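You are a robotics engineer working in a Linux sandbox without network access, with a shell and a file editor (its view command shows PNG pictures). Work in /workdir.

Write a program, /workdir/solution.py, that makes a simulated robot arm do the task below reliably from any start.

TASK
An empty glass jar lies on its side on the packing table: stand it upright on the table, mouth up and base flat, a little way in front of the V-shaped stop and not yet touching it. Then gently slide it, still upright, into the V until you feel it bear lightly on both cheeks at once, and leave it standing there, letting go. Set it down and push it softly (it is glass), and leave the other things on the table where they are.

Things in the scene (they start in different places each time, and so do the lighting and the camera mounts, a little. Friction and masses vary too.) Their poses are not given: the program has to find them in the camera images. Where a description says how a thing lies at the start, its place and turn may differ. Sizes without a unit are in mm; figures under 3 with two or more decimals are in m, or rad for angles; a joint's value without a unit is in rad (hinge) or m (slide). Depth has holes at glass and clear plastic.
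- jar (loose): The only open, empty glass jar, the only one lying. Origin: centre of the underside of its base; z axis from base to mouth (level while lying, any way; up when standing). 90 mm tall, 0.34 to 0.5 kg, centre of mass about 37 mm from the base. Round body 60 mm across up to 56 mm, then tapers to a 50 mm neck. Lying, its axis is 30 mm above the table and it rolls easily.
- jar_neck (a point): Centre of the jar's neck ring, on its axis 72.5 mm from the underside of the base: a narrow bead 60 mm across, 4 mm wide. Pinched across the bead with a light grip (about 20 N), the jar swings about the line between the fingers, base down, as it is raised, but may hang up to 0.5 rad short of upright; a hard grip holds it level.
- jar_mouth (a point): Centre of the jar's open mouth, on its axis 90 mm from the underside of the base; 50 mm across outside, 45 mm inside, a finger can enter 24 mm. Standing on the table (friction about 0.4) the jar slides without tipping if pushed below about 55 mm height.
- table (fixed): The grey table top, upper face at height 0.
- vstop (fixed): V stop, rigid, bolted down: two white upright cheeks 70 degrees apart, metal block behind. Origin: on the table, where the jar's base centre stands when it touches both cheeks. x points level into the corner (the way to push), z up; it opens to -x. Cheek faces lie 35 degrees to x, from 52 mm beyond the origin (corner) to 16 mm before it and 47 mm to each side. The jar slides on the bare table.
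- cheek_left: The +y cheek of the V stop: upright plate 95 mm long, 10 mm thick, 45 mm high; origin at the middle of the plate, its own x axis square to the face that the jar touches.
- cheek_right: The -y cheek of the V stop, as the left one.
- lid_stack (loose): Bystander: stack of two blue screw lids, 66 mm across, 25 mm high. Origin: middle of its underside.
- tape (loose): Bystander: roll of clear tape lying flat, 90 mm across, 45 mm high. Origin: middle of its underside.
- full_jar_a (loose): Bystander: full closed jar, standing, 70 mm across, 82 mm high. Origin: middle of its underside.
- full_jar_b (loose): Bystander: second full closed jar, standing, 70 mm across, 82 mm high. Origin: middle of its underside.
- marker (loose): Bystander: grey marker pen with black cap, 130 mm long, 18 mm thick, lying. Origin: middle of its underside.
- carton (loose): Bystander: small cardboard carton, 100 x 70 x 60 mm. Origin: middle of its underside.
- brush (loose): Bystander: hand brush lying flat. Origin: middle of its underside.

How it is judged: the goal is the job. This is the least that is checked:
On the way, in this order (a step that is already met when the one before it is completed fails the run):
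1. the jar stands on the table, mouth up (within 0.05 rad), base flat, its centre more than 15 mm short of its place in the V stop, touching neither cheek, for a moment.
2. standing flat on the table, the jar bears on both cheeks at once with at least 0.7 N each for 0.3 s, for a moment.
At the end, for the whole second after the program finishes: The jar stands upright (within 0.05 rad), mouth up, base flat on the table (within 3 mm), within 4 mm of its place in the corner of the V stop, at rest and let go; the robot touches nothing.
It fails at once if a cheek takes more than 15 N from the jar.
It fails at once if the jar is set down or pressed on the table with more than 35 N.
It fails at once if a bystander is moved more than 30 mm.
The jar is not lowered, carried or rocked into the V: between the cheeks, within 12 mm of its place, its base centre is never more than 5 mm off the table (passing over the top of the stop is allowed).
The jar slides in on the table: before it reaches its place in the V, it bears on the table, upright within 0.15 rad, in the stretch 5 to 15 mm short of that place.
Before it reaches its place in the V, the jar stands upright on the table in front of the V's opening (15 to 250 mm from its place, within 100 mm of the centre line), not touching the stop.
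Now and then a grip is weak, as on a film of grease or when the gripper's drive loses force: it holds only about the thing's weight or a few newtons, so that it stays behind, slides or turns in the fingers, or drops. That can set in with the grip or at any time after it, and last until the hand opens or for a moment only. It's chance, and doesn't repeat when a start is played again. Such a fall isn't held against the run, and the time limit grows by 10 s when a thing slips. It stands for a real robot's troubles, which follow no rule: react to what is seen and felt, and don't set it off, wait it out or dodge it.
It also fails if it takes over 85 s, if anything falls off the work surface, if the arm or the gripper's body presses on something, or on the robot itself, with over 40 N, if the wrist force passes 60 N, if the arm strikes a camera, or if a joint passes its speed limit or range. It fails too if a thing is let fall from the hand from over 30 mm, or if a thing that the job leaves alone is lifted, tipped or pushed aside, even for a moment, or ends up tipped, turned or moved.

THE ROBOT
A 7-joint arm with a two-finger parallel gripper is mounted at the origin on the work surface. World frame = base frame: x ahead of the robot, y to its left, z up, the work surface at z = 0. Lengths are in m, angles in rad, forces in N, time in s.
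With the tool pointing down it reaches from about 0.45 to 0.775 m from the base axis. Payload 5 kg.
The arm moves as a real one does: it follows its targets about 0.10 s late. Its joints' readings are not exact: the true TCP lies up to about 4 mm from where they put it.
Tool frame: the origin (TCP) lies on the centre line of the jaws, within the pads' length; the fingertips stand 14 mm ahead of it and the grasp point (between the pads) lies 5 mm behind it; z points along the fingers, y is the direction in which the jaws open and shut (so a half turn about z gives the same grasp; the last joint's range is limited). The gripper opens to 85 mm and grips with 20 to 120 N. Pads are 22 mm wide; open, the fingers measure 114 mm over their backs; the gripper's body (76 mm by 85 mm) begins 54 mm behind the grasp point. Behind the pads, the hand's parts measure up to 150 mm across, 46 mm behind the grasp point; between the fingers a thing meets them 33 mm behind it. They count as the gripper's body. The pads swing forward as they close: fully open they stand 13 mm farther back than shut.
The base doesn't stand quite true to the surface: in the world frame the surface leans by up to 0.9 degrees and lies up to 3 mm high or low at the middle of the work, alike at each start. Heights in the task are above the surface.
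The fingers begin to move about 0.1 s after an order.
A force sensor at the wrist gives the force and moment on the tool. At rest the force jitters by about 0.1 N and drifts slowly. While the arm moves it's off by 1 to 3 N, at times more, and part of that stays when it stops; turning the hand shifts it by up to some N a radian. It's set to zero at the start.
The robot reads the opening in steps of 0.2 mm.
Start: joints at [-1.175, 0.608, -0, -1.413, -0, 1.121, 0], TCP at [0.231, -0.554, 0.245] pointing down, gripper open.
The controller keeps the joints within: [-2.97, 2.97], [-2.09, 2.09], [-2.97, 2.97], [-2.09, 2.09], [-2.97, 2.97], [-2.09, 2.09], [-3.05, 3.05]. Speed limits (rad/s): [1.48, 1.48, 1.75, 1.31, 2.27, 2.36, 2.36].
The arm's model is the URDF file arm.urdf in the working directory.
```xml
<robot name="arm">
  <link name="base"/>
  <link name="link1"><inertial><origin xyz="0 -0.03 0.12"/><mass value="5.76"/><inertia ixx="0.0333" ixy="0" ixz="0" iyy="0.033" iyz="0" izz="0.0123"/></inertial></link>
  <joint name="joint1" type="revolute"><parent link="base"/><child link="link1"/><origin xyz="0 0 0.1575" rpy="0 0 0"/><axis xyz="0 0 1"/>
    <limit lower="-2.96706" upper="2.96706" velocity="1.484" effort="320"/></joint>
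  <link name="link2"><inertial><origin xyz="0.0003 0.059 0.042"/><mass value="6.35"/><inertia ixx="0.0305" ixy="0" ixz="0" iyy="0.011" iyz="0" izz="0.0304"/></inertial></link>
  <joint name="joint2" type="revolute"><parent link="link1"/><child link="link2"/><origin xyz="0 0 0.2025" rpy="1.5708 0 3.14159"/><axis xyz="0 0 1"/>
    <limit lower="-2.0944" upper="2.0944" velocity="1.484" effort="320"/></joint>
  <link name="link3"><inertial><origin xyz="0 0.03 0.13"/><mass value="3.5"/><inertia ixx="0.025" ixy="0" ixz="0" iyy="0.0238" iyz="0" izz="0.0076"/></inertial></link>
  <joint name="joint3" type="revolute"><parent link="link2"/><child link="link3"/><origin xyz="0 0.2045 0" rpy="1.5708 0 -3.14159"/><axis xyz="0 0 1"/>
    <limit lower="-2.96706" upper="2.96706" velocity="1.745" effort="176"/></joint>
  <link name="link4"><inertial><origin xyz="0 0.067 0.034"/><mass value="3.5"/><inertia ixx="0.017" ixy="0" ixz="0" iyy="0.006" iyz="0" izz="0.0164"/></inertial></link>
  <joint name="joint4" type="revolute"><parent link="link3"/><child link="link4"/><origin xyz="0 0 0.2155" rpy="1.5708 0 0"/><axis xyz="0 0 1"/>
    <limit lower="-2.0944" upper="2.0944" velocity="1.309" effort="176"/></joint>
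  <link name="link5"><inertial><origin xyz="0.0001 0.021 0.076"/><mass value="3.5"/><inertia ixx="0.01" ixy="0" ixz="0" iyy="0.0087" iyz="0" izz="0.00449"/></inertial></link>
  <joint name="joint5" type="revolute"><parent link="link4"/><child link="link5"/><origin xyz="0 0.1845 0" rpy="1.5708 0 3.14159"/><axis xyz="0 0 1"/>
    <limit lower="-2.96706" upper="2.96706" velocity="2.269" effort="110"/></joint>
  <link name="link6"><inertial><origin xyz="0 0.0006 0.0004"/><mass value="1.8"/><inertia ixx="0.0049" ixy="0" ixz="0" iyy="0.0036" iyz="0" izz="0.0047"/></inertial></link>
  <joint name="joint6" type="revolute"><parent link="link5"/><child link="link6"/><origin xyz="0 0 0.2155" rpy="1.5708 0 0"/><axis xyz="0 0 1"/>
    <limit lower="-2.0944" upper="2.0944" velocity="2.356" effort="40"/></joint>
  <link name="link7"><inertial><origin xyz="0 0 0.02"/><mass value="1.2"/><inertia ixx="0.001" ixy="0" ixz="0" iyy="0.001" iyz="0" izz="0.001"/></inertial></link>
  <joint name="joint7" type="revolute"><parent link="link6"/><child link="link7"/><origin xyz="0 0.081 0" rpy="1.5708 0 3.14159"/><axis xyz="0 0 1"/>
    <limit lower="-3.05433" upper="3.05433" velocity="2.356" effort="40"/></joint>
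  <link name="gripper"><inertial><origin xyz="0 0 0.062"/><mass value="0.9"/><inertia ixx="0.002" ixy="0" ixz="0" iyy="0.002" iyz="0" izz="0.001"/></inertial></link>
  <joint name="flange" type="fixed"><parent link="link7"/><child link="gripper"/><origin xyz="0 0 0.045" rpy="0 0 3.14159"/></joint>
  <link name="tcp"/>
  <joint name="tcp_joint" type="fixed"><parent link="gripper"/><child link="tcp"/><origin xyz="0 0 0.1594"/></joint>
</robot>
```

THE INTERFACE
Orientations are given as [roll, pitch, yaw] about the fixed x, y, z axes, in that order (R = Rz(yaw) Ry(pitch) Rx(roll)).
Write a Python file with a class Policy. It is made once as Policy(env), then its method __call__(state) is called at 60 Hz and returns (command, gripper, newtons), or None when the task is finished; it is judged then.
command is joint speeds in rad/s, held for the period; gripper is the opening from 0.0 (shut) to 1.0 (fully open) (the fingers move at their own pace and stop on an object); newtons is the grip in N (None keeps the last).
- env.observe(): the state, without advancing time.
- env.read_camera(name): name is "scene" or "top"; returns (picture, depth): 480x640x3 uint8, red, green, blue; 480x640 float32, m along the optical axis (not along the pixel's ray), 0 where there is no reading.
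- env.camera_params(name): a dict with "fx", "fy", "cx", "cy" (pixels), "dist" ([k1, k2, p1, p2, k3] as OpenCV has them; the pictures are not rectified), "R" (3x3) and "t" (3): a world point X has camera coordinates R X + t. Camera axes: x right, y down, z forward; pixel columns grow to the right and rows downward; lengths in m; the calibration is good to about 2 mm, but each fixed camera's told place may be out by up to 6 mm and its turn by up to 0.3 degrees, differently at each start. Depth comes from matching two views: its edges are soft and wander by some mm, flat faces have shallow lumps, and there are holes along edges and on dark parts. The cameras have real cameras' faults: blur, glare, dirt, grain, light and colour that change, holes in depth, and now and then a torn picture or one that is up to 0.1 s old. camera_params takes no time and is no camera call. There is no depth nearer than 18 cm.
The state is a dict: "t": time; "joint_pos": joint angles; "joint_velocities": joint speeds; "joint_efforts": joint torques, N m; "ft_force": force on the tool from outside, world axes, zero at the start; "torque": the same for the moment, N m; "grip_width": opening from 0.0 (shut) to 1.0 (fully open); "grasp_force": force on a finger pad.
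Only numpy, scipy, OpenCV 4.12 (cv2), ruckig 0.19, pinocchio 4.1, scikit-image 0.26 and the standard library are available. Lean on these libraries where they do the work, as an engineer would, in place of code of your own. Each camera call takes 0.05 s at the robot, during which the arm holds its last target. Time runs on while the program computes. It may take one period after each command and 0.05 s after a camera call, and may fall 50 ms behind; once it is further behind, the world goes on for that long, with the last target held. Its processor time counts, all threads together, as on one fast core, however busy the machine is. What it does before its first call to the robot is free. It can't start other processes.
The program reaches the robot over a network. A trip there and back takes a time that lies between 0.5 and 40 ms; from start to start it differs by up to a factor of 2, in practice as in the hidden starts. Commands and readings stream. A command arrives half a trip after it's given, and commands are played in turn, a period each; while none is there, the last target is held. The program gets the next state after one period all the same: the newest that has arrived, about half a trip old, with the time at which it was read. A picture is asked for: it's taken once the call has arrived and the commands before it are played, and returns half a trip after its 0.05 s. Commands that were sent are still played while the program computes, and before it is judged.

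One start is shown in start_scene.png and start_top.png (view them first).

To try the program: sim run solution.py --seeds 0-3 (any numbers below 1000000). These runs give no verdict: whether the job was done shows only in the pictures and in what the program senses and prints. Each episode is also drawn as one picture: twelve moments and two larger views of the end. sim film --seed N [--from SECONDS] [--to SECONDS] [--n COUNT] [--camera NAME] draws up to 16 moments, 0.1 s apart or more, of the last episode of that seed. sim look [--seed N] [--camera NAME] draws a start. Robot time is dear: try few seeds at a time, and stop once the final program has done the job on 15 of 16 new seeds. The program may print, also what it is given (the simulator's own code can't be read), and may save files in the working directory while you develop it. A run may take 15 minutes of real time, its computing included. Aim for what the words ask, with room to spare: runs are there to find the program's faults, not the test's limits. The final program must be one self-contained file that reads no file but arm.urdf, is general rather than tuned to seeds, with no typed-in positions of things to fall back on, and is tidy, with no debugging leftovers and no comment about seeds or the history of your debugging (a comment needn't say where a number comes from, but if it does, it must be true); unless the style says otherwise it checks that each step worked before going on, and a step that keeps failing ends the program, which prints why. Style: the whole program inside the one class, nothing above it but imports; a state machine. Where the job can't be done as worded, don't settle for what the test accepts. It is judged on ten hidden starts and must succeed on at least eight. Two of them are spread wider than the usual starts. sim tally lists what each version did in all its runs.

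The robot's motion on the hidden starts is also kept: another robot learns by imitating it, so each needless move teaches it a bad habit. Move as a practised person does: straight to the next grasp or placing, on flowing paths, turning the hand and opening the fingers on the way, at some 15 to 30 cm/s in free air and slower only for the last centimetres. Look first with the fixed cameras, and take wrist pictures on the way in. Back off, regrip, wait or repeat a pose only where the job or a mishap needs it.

View /workdir/start_scene.png

View /workdir/start_top.png

```bash
cd /workdir; ls -la; sim --help; nproc; python3 -V; python3 -c "import matplotlib; print('mpl')"
```

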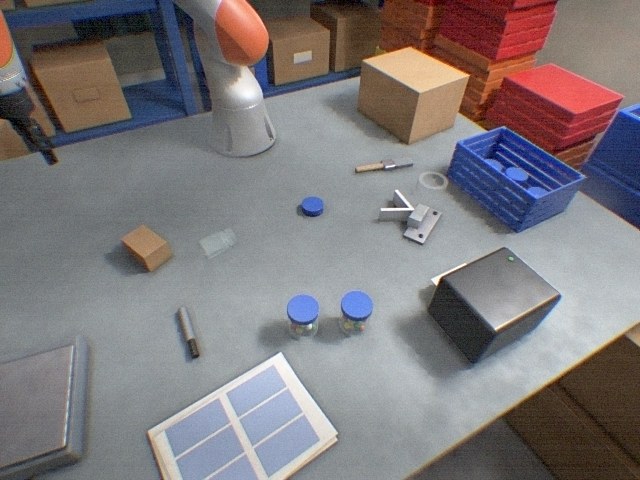

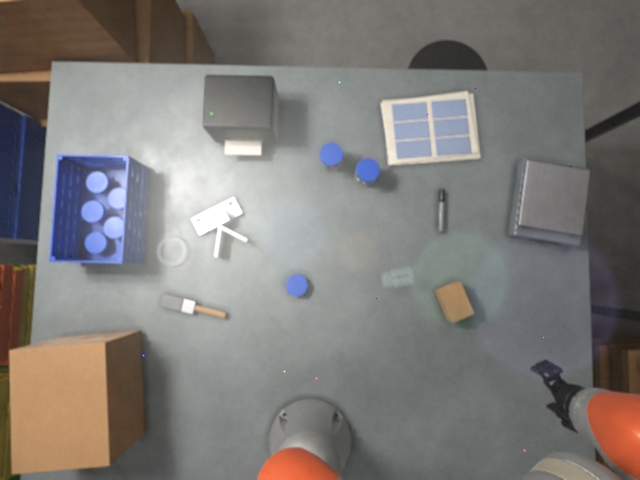

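```text
total 856
drwxr-xr-x  3 agent agent   4096 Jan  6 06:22 .
drwxr-xr-x 23 root  root    4096 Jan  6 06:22 ..
-rw-r--r--  1 agent agent   3293 Jan  1  1970 arm.urdf
drwxr-xr-x  2 agent agent   4096 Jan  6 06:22 pics
-rw-r--r--  1 agent agent 524044 Jan  1  1970 start_scene.png
-rw-r--r--  1 agent agent 333968 Jan  1  1970 start_top.png
usage: sim [-h] {run,look,film,tally} ...

positional arguments:
  {run,look,film,tally}

options:
  -h, --help            show this help message and exit
4
Python 3.13.15
Traceback (most recent call last):
  File "<string>", line 1, in <module>
    import matplotlib; print('mpl')
    ^^^^^^^^^^^^^^^^^
ModuleNotFoundError: No module named 'matplotlib'
```

```bash
cd /workdir; for c in run look film tally; do sim $c --help; done; ls pics; cat arm.urdf | head -5; sim tally
```

```text
usage: sim run [-h] [--seeds SEEDS] [--film] program

positional arguments:
  program

options:
  -h, --help     show this help message and exit
  --seeds SEEDS
  --film
usage: sim look [-h] [--seed SEED] [--camera CAMERA]

options:
  -h, --help       show this help message and exit
  --seed SEED
  --camera CAMERA
usage: sim film [-h] [--seed SEED] [--from START] [--to STOP] [--n N]
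                [--camera CAMERA]

options:
  -h, --help       show this help message and exit
  --seed SEED
  --from START
  --to STOP
  --n N
  --camera CAMERA
usage: sim tally [-h] [program]

positional arguments:
  program

options:
  -h, --help  show this help message and exit
<robot name="arm">
  <link name="base"/>
  <link name="link1"><inertial><origin xyz="0 -0.03 0.12"/><mass value="5.76"/><inertia ixx="0.0333" ixy="0" ixz="0" iyy="0.033" iyz="0" izz="0.0123"/></inertial></link>
  <joint name="joint1" type="revolute"><parent link="base"/><child link="link1"/><origin xyz="0 0 0.1575" rpy="0 0 0"/><axis xyz="0 0 1"/>
    <limit lower="-2.96706" upper="2.96706" velocity="1.484" effort="320"/></joint>
no runs yet
```

```bash
cd /workdir; mkdir -p data; cat > cap.py <<'E'
import numpy as np, pickle, time, os, glob
class Policy:
    def __init__(s, env):
        s.env=env
    def __call__(s, st):
        d={'st':st,'top':[],'scene':[],'t':[]}
        for i in range(4):
            for c in ('top','scene'):
                d[c].append(s.env.read_camera(c)); d['t'].append(s.env.observe()['t'])
        d['p']={c:s.env.camera_params(c) for c in ('top','scene')}
        n=len(glob.glob('/workdir/data/c*.pkl'))
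        k=int(abs(d['p']['top']['t'][0])*1e7)%100000
        pickle.dump(d,open('/workdir/data/c%03d_%d.pkl'%(n,k),'wb'))
        print(n,k,d['t'])
        if n==0: print(st,d['p'])
        return None
E
time sim run cap.py --seeds 0-7; ls data pics
```

```text
seed 0: ran (1.77 s)
  peaks (forces smoothed over 0.04 s; joint_speed as a share of its limit): {'wrist_N': 0.02, 'joint_speed': 0.0}
  printed:
    1 22471 [0.0583, 0.1167, 0.175, 0.2333, 0.2917, 0.35, 0.4083, 0.4667]
seed 1: ran (1.77 s)
  peaks (forces smoothed over 0.04 s; joint_speed as a share of its limit): {'wrist_N': 0.02, 'joint_speed': 0.0}
  printed:
    3 578 [0.0583, 0.1167, 0.175, 0.2417, 0.3, 0.3583, 0.4167, 0.475]
seed 2: ran (1.77 s)
  peaks (forces smoothed over 0.04 s; joint_speed as a share of its limit): {'wrist_N': 0.02, 'joint_speed': 0.0}
  printed:
    2 45696 [0.0583, 0.1167, 0.175, 0.2333, 0.2917, 0.35, 0.4083, 0.475]
seed 3: ran (1.79 s)
  peaks (forces smoothed over 0.04 s; joint_speed as a share of its limit): {'wrist_N': 0.02, 'joint_speed': 0.0}
  printed:
    0 41302 [0.0583, 0.125, 0.1833, 0.2417, 0.3083, 0.3667, 0.425, 0.4917]
    {'t': 0.0, 'joint_pos': array([-1.17498802e+00,  6.07806950e-01, -3.68508462e-06, -1.41319731e+00,
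            3.55086699e-05,  1.12059871e+00,  1.23677038e-05]), 'joint_velocities': array([ 1.28209245e-04,  8.56798059e-04, -1.90049211e-04, -9.49038859e-04,
           -1.20268428e-04, -6.90566530e-04,  5.93735610e-05]), 'joint_efforts': array([-8.08903413e-01, -5.84409924e+01, -7.51357882e-01,  2.38491705e+01,
           -6.64225161e-01,  2.19337460e-02,  2.31061552e-02]), 'ft_force': array([0., 0., 0.]), 'torque': array([-0.00209973, -0.00291901, -0.00446367]), 'grasp_force': 0.0, 'grip_width': 1.0009133489461357} {'top': {'fx': 387.2, 'fy': 387.2, 'cx': 323.5, 'cy': 238.7, 'dist': array([0., 0., 0., 0., 0.]), 'R': array([[ 0.02354816, -0.99966496, -0.0107445 ],
           [-0.9976473 , -0.02280576, -0.06465111],
           [ 0.06438442,  0.01224163, -0.99785008]]), 't': array([-0.01413024,  0.57853111,  1.18075707])}, 'scene': {'fx': 381.55, 'fy': 381.17, 'cx': 312.84, 'cy': 238.35, 'dist': array([0., 0., 0., 0., 0.]), 'R': array([[ 0.50447254,  0.86341717,  0.00427236],
           [ 0.64211226, -0.37185255, -0.6703861 ],
           [-0.57723418,  0.34093472, -0.74200015]]), 't': array([-0.27894386, -0.36751089,  1.38514605])}}
seed 4: ran (1.81 s)
  peaks (forces smoothed over 0.04 s; joint_speed as a share of its limit): {'wrist_N': 0.02, 'joint_speed': 0.0}
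  printed:
    5 39639 [0.0583, 0.1167, 0.1833, 0.2417, 0.3083, 0.3667, 0.4333, 0.5]
seed 5: ran (1.78 s)
  peaks (forces smoothed over 0.04 s; joint_speed as a share of its limit): {'wrist_N': 0.02, 'joint_speed': 0.0}
  printed:
    4 38629 [0.0583, 0.125, 0.1833, 0.2417, 0.3, 0.3667, 0.425, 0.4833]
seed 6: ran (1.77 s)
  peaks (forces smoothed over 0.04 s; joint_speed as a share of its limit): {'wrist_N': 0.02, 'joint_speed': 0.0}
  printed:
    7 68362 [0.0583, 0.1167, 0.175, 0.2333, 0.2917, 0.35, 0.4083, 0.4667]
seed 7: ran (1.79 s)
  peaks (forces smoothed over 0.04 s; joint_speed as a share of its limit): {'wrist_N': 0.02, 'joint_speed': 0.0}
  printed:
    6 2484 [0.0583, 0.125, 0.1833, 0.25, 0.3083, 0.375, 0.4333, 0.4917]
8 run
data:
c000_41302.pkl
c001_22471.pkl
c002_45696.pkl
c003_578.pkl
c004_38629.pkl
c005_39639.pkl
c006_2484.pkl
c007_68362.pkl

pics:

real	0m53.914s
user	0m0.044s
sys	0m0.033s
```

```bash
cd /workdir/data; mv c001* s0.pkl; mv c003* s1.pkl; mv c002* s2.pkl; mv c000* s3.pkl; mv c005* s4.pkl; mv c004* s5.pkl; mv c007* s6.pkl; mv c006* s7.pkl; cd ..; cat > v.py <<'E'
import pickle,numpy as np,cv2
D=[pickle.load(open(f'data/s{i}.pkl','rb')) for i in range(8)]
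for c in('top','scene'):
    ims=[d[c][0][0][...,::-1] for d in D]
    cv2.imwrite(f'pics/all_{c}.png',np.vstack([np.hstack(ims[i:i+3]+[ims[0]*0]*(3-len(ims[i:i+3]))) for i in (0,3,6)]))
for d in D:
    for c in('top','scene'):
        p=d['p'][c]; print(c,p['fx'],p['dist'],(-p['R'].T@p['t']).round(3))
def hm(d,c,k=0):
    p=d['p'][c];z=d[c][k][1];v,u=np.mgrid[:480,:640]
    X=np.stack([(u-p['cx'])/p['fx']*z,(v-p['cy'])/p['fy']*z,z],-1)
    W=(X-p['t'])@p['R']
    h=cv2.applyColorMap(np.clip((W[...,2]+.02)/.1*255,0,255).astype(np.uint8),cv2.COLORMAP_TURBO);h[z==0]=0
    return h
cv2.imwrite('pics/h.png',np.vstack([np.hstack([hm(D[i],'top'),hm(D[i],'top',1),hm(D[i],'scene')]) for i in range(3)]))
E
python3 v.py
```

View /workdir/pics/all_top.png

View /workdir/pics/all_scene.png

View /workdir/pics/h.png

```text
top 387.2 [0. 0. 0. 0. 0.] [ 0.495 -0.026  1.188]
scene 381.55 [0. 0. 0. 0. 0.] [ 1.158 -0.359  0.795]
top 387.2 [0. 0. 0. 0. 0.] [ 0.477 -0.016  1.209]
scene 381.55 [0. 0. 0. 0. 0.] [ 1.161 -0.38   0.757]
top 387.2 [0. 0. 0. 0. 0.] [4.880e-01 1.000e-03 1.214e+00]
scene 381.55 [0. 0. 0. 0. 0.] [ 1.177 -0.353  0.781]
top 387.2 [0. 0. 0. 0. 0.] [ 0.501 -0.015  1.215]
scene 381.55 [0. 0. 0. 0. 0.] [ 1.176 -0.368  0.783]
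top 387.2 [0. 0. 0. 0. 0.] [ 0.478 -0.029  1.212]
scene 381.55 [0. 0. 0. 0. 0.] [ 1.174 -0.343  0.782]
top 387.2 [0. 0. 0. 0. 0.] [ 0.487 -0.004  1.2  ]
scene 381.55 [0. 0. 0. 0. 0.] [ 1.164 -0.371  0.781]
top 387.2 [0. 0. 0. 0. 0.] [ 0.514 -0.03   1.203]
scene 381.55 [0. 0. 0. 0. 0.] [ 1.159 -0.365  0.788]
top 387.2 [0. 0. 0. 0. 0.] [ 0.474 -0.025  1.193]
scene 381.55 [0. 0. 0. 0. 0.] [ 1.152 -0.376  0.756]
```

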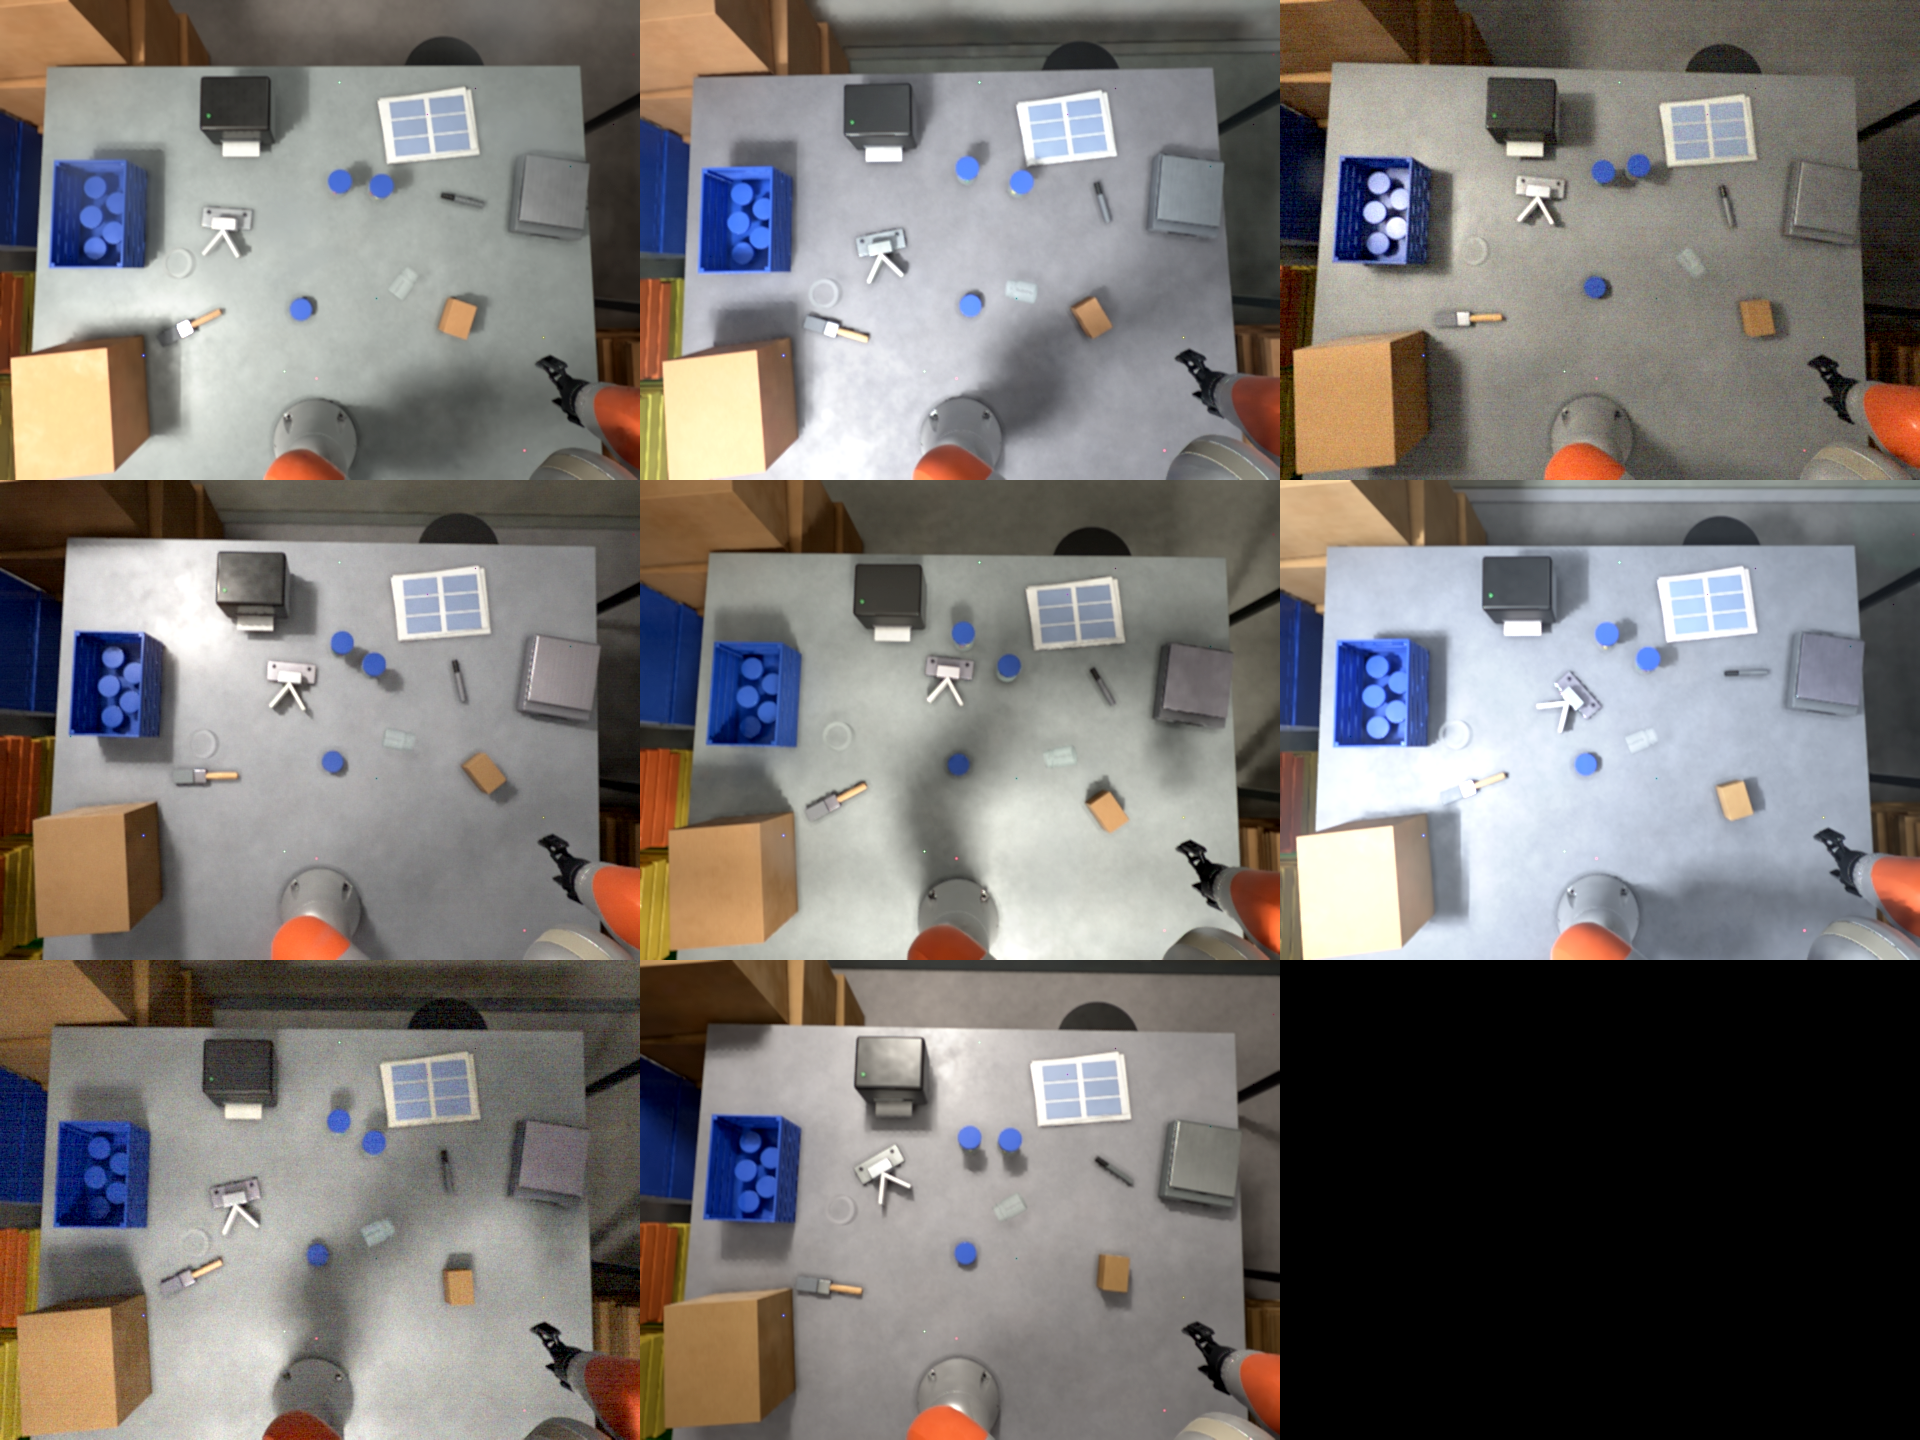

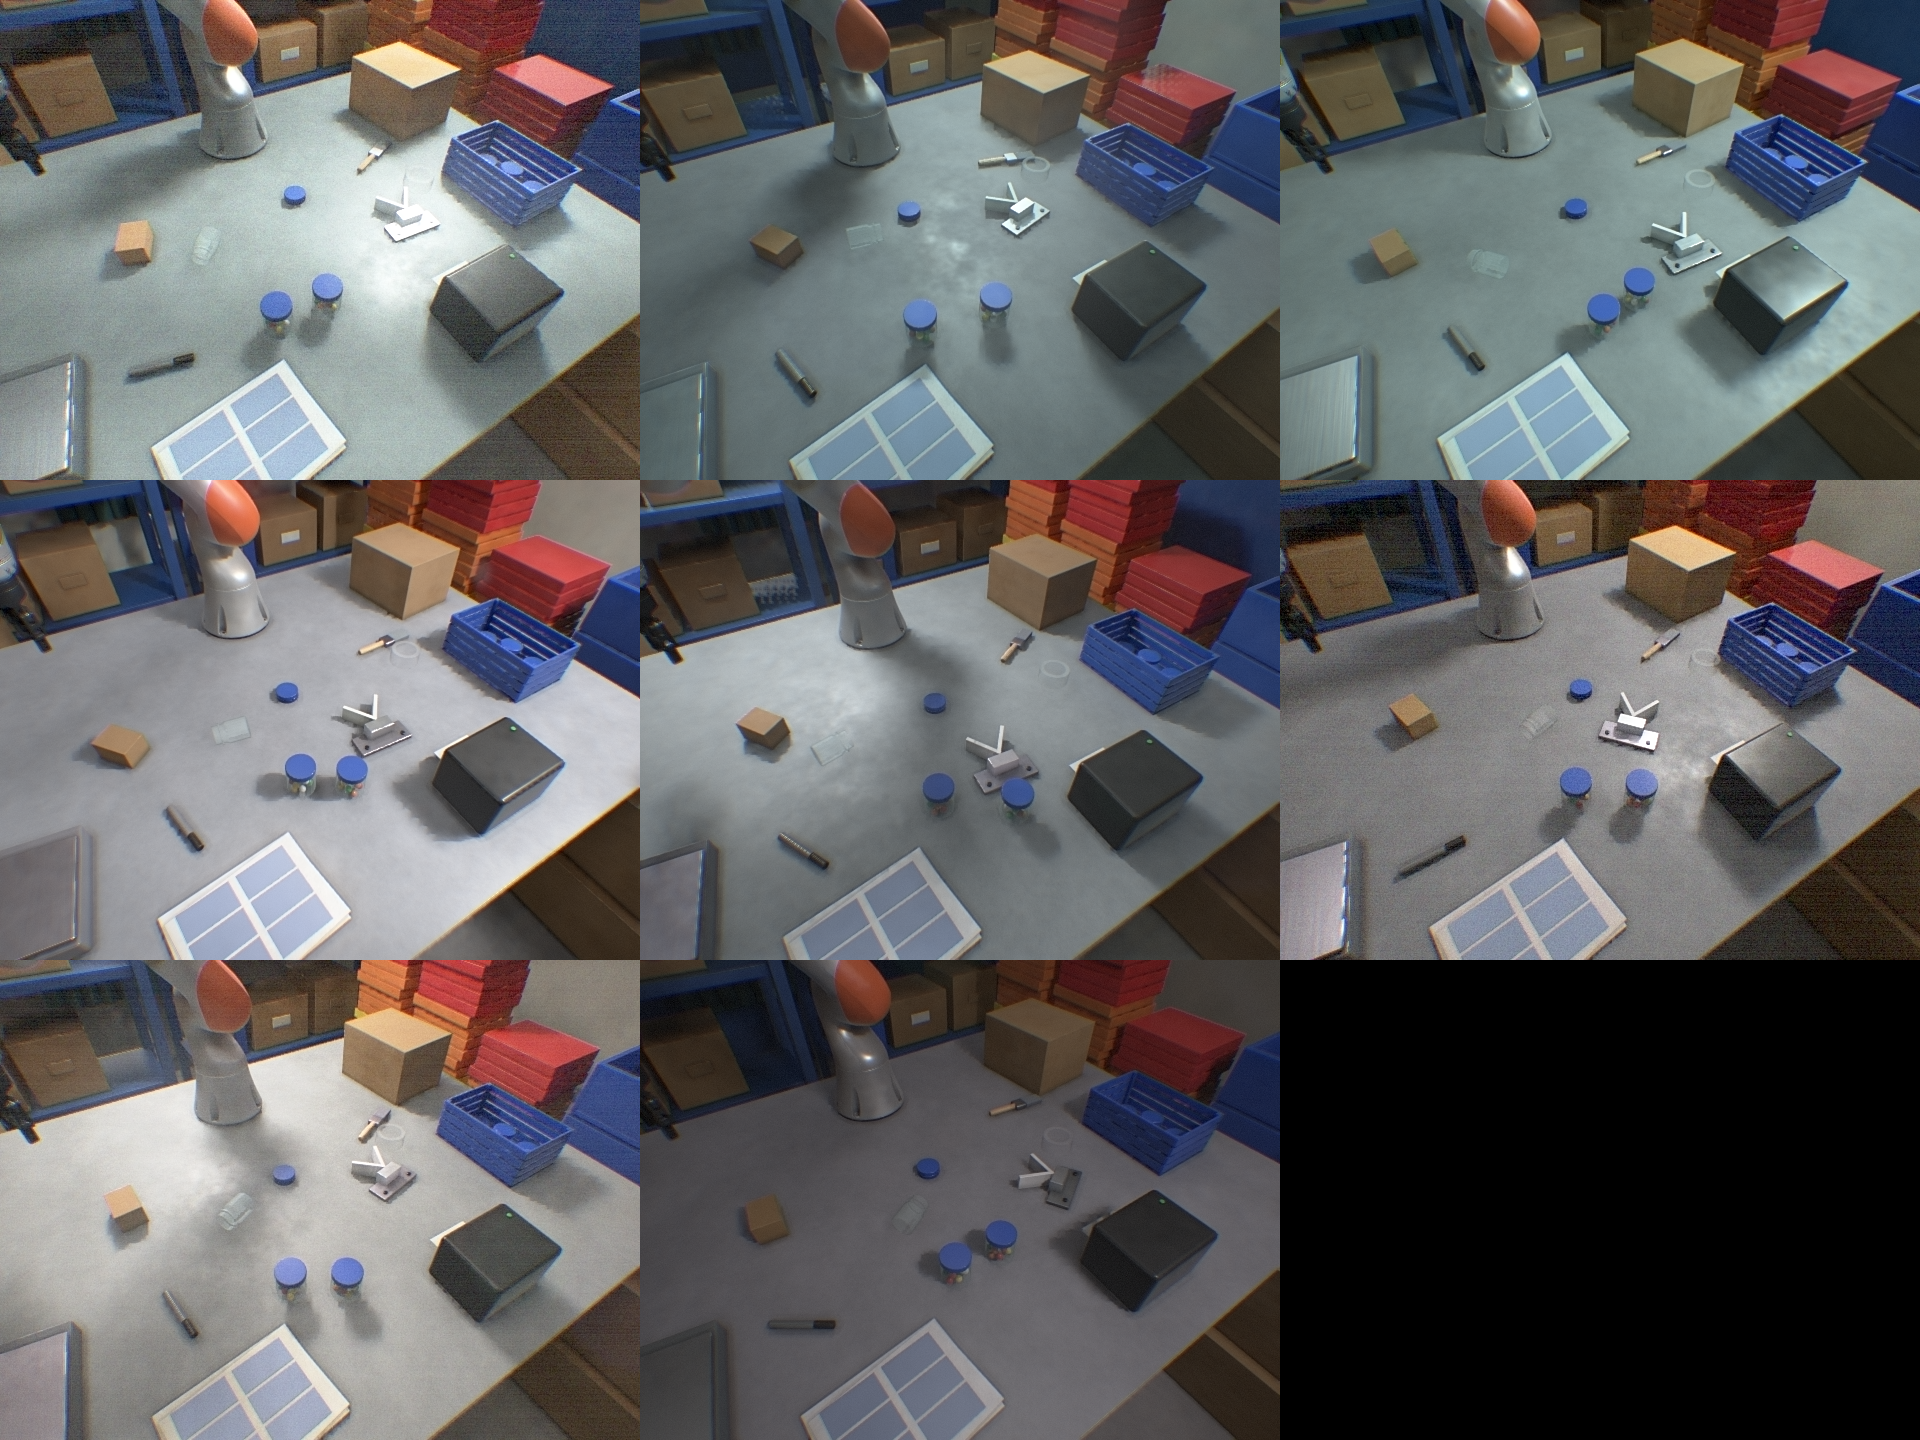

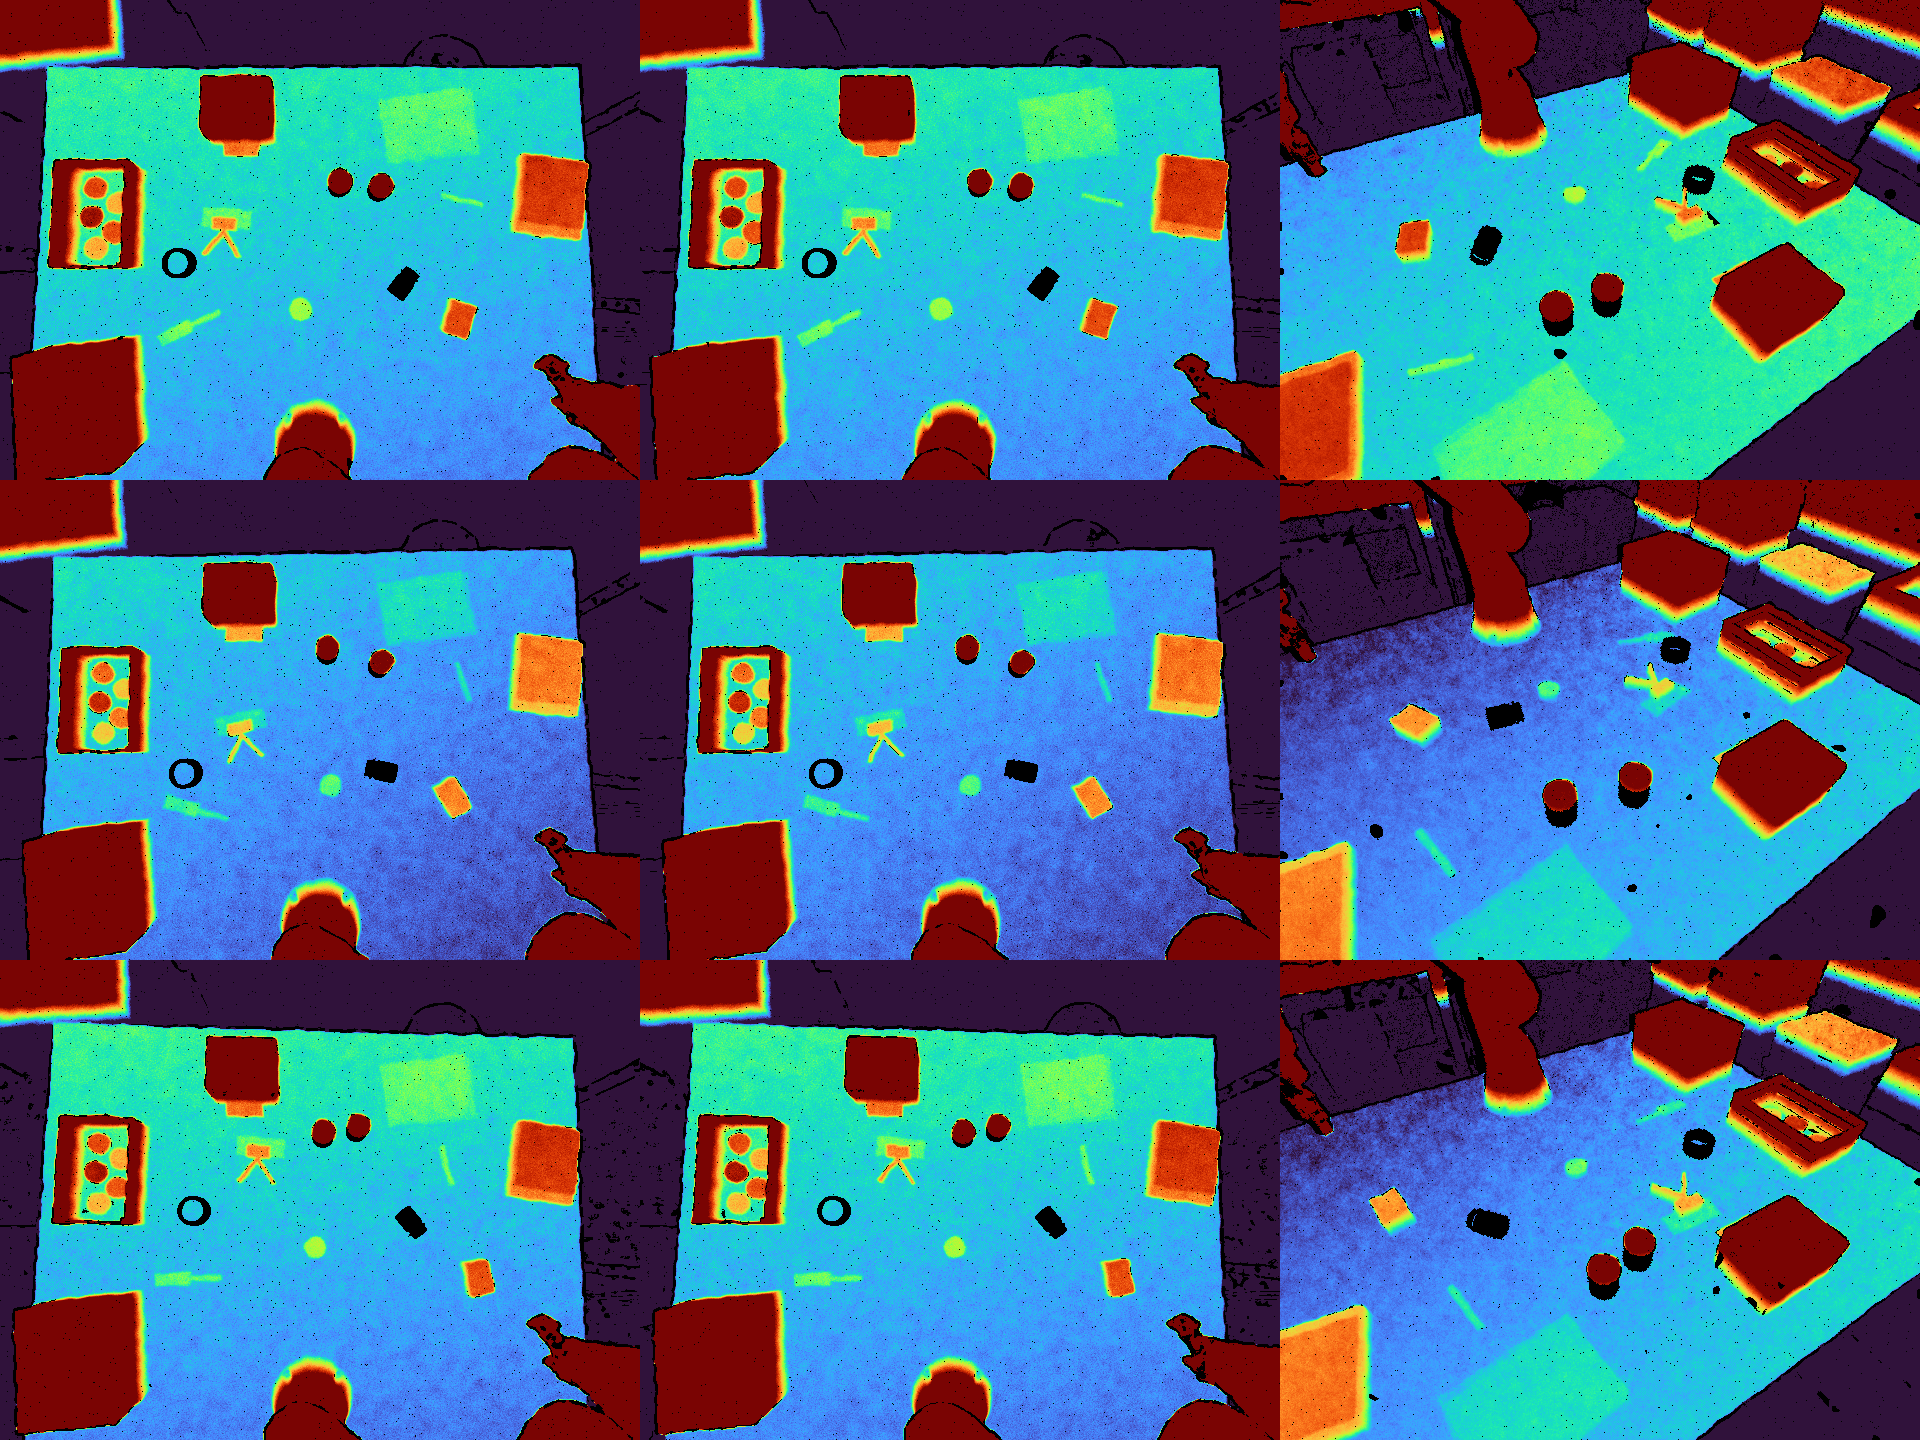

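```bash
cd /workdir; cat > v2.py <<'E'
import pickle,numpy as np,cv2
D=[pickle.load(open(f'data/s{i}.pkl','rb')) for i in range(8)]
J={'top':[(403,283),(381,291),(410,262),(399,259),(419,276),(361,260),(377,272),(370,247)],'scene':[(205,246),(225,236),(208,263),(231,250),(192,267),(259,243),(235,251),(271,254)]}
rows=[]
for c in('top','scene'):
  r=[[],[],[]]
  for d,(u,v) in zip(D,J[c]):
    s=np.s_[v-29:v+29,u-29:u+29]
    im=np.mean([f[0][s] for f in d[c]],0)[...,::-1]
    im=np.clip((im-np.median(im,(0,1)))*4+110,0,255).astype(np.uint8)
    h=np.mean([f[1][s]==0 for f in d[c]],0)*255
    h1=(d[c][0][1][s]==0)*255
    r[0].append(cv2.resize(im,None,fx=4,fy=4,interpolation=cv2.INTER_CUBIC))
    for k,x in((1,h),(2,h1)): r[k].append(cv2.cvtColor(cv2.resize(x.astype(np.uint8),None,fx=4,fy=4,interpolation=0),8))
  rows+=[np.hstack(x) for x in r]
cv2.imwrite('pics/z.png',np.vstack(rows))
E
python3 v2.py
```

View /workdir/pics/z.png

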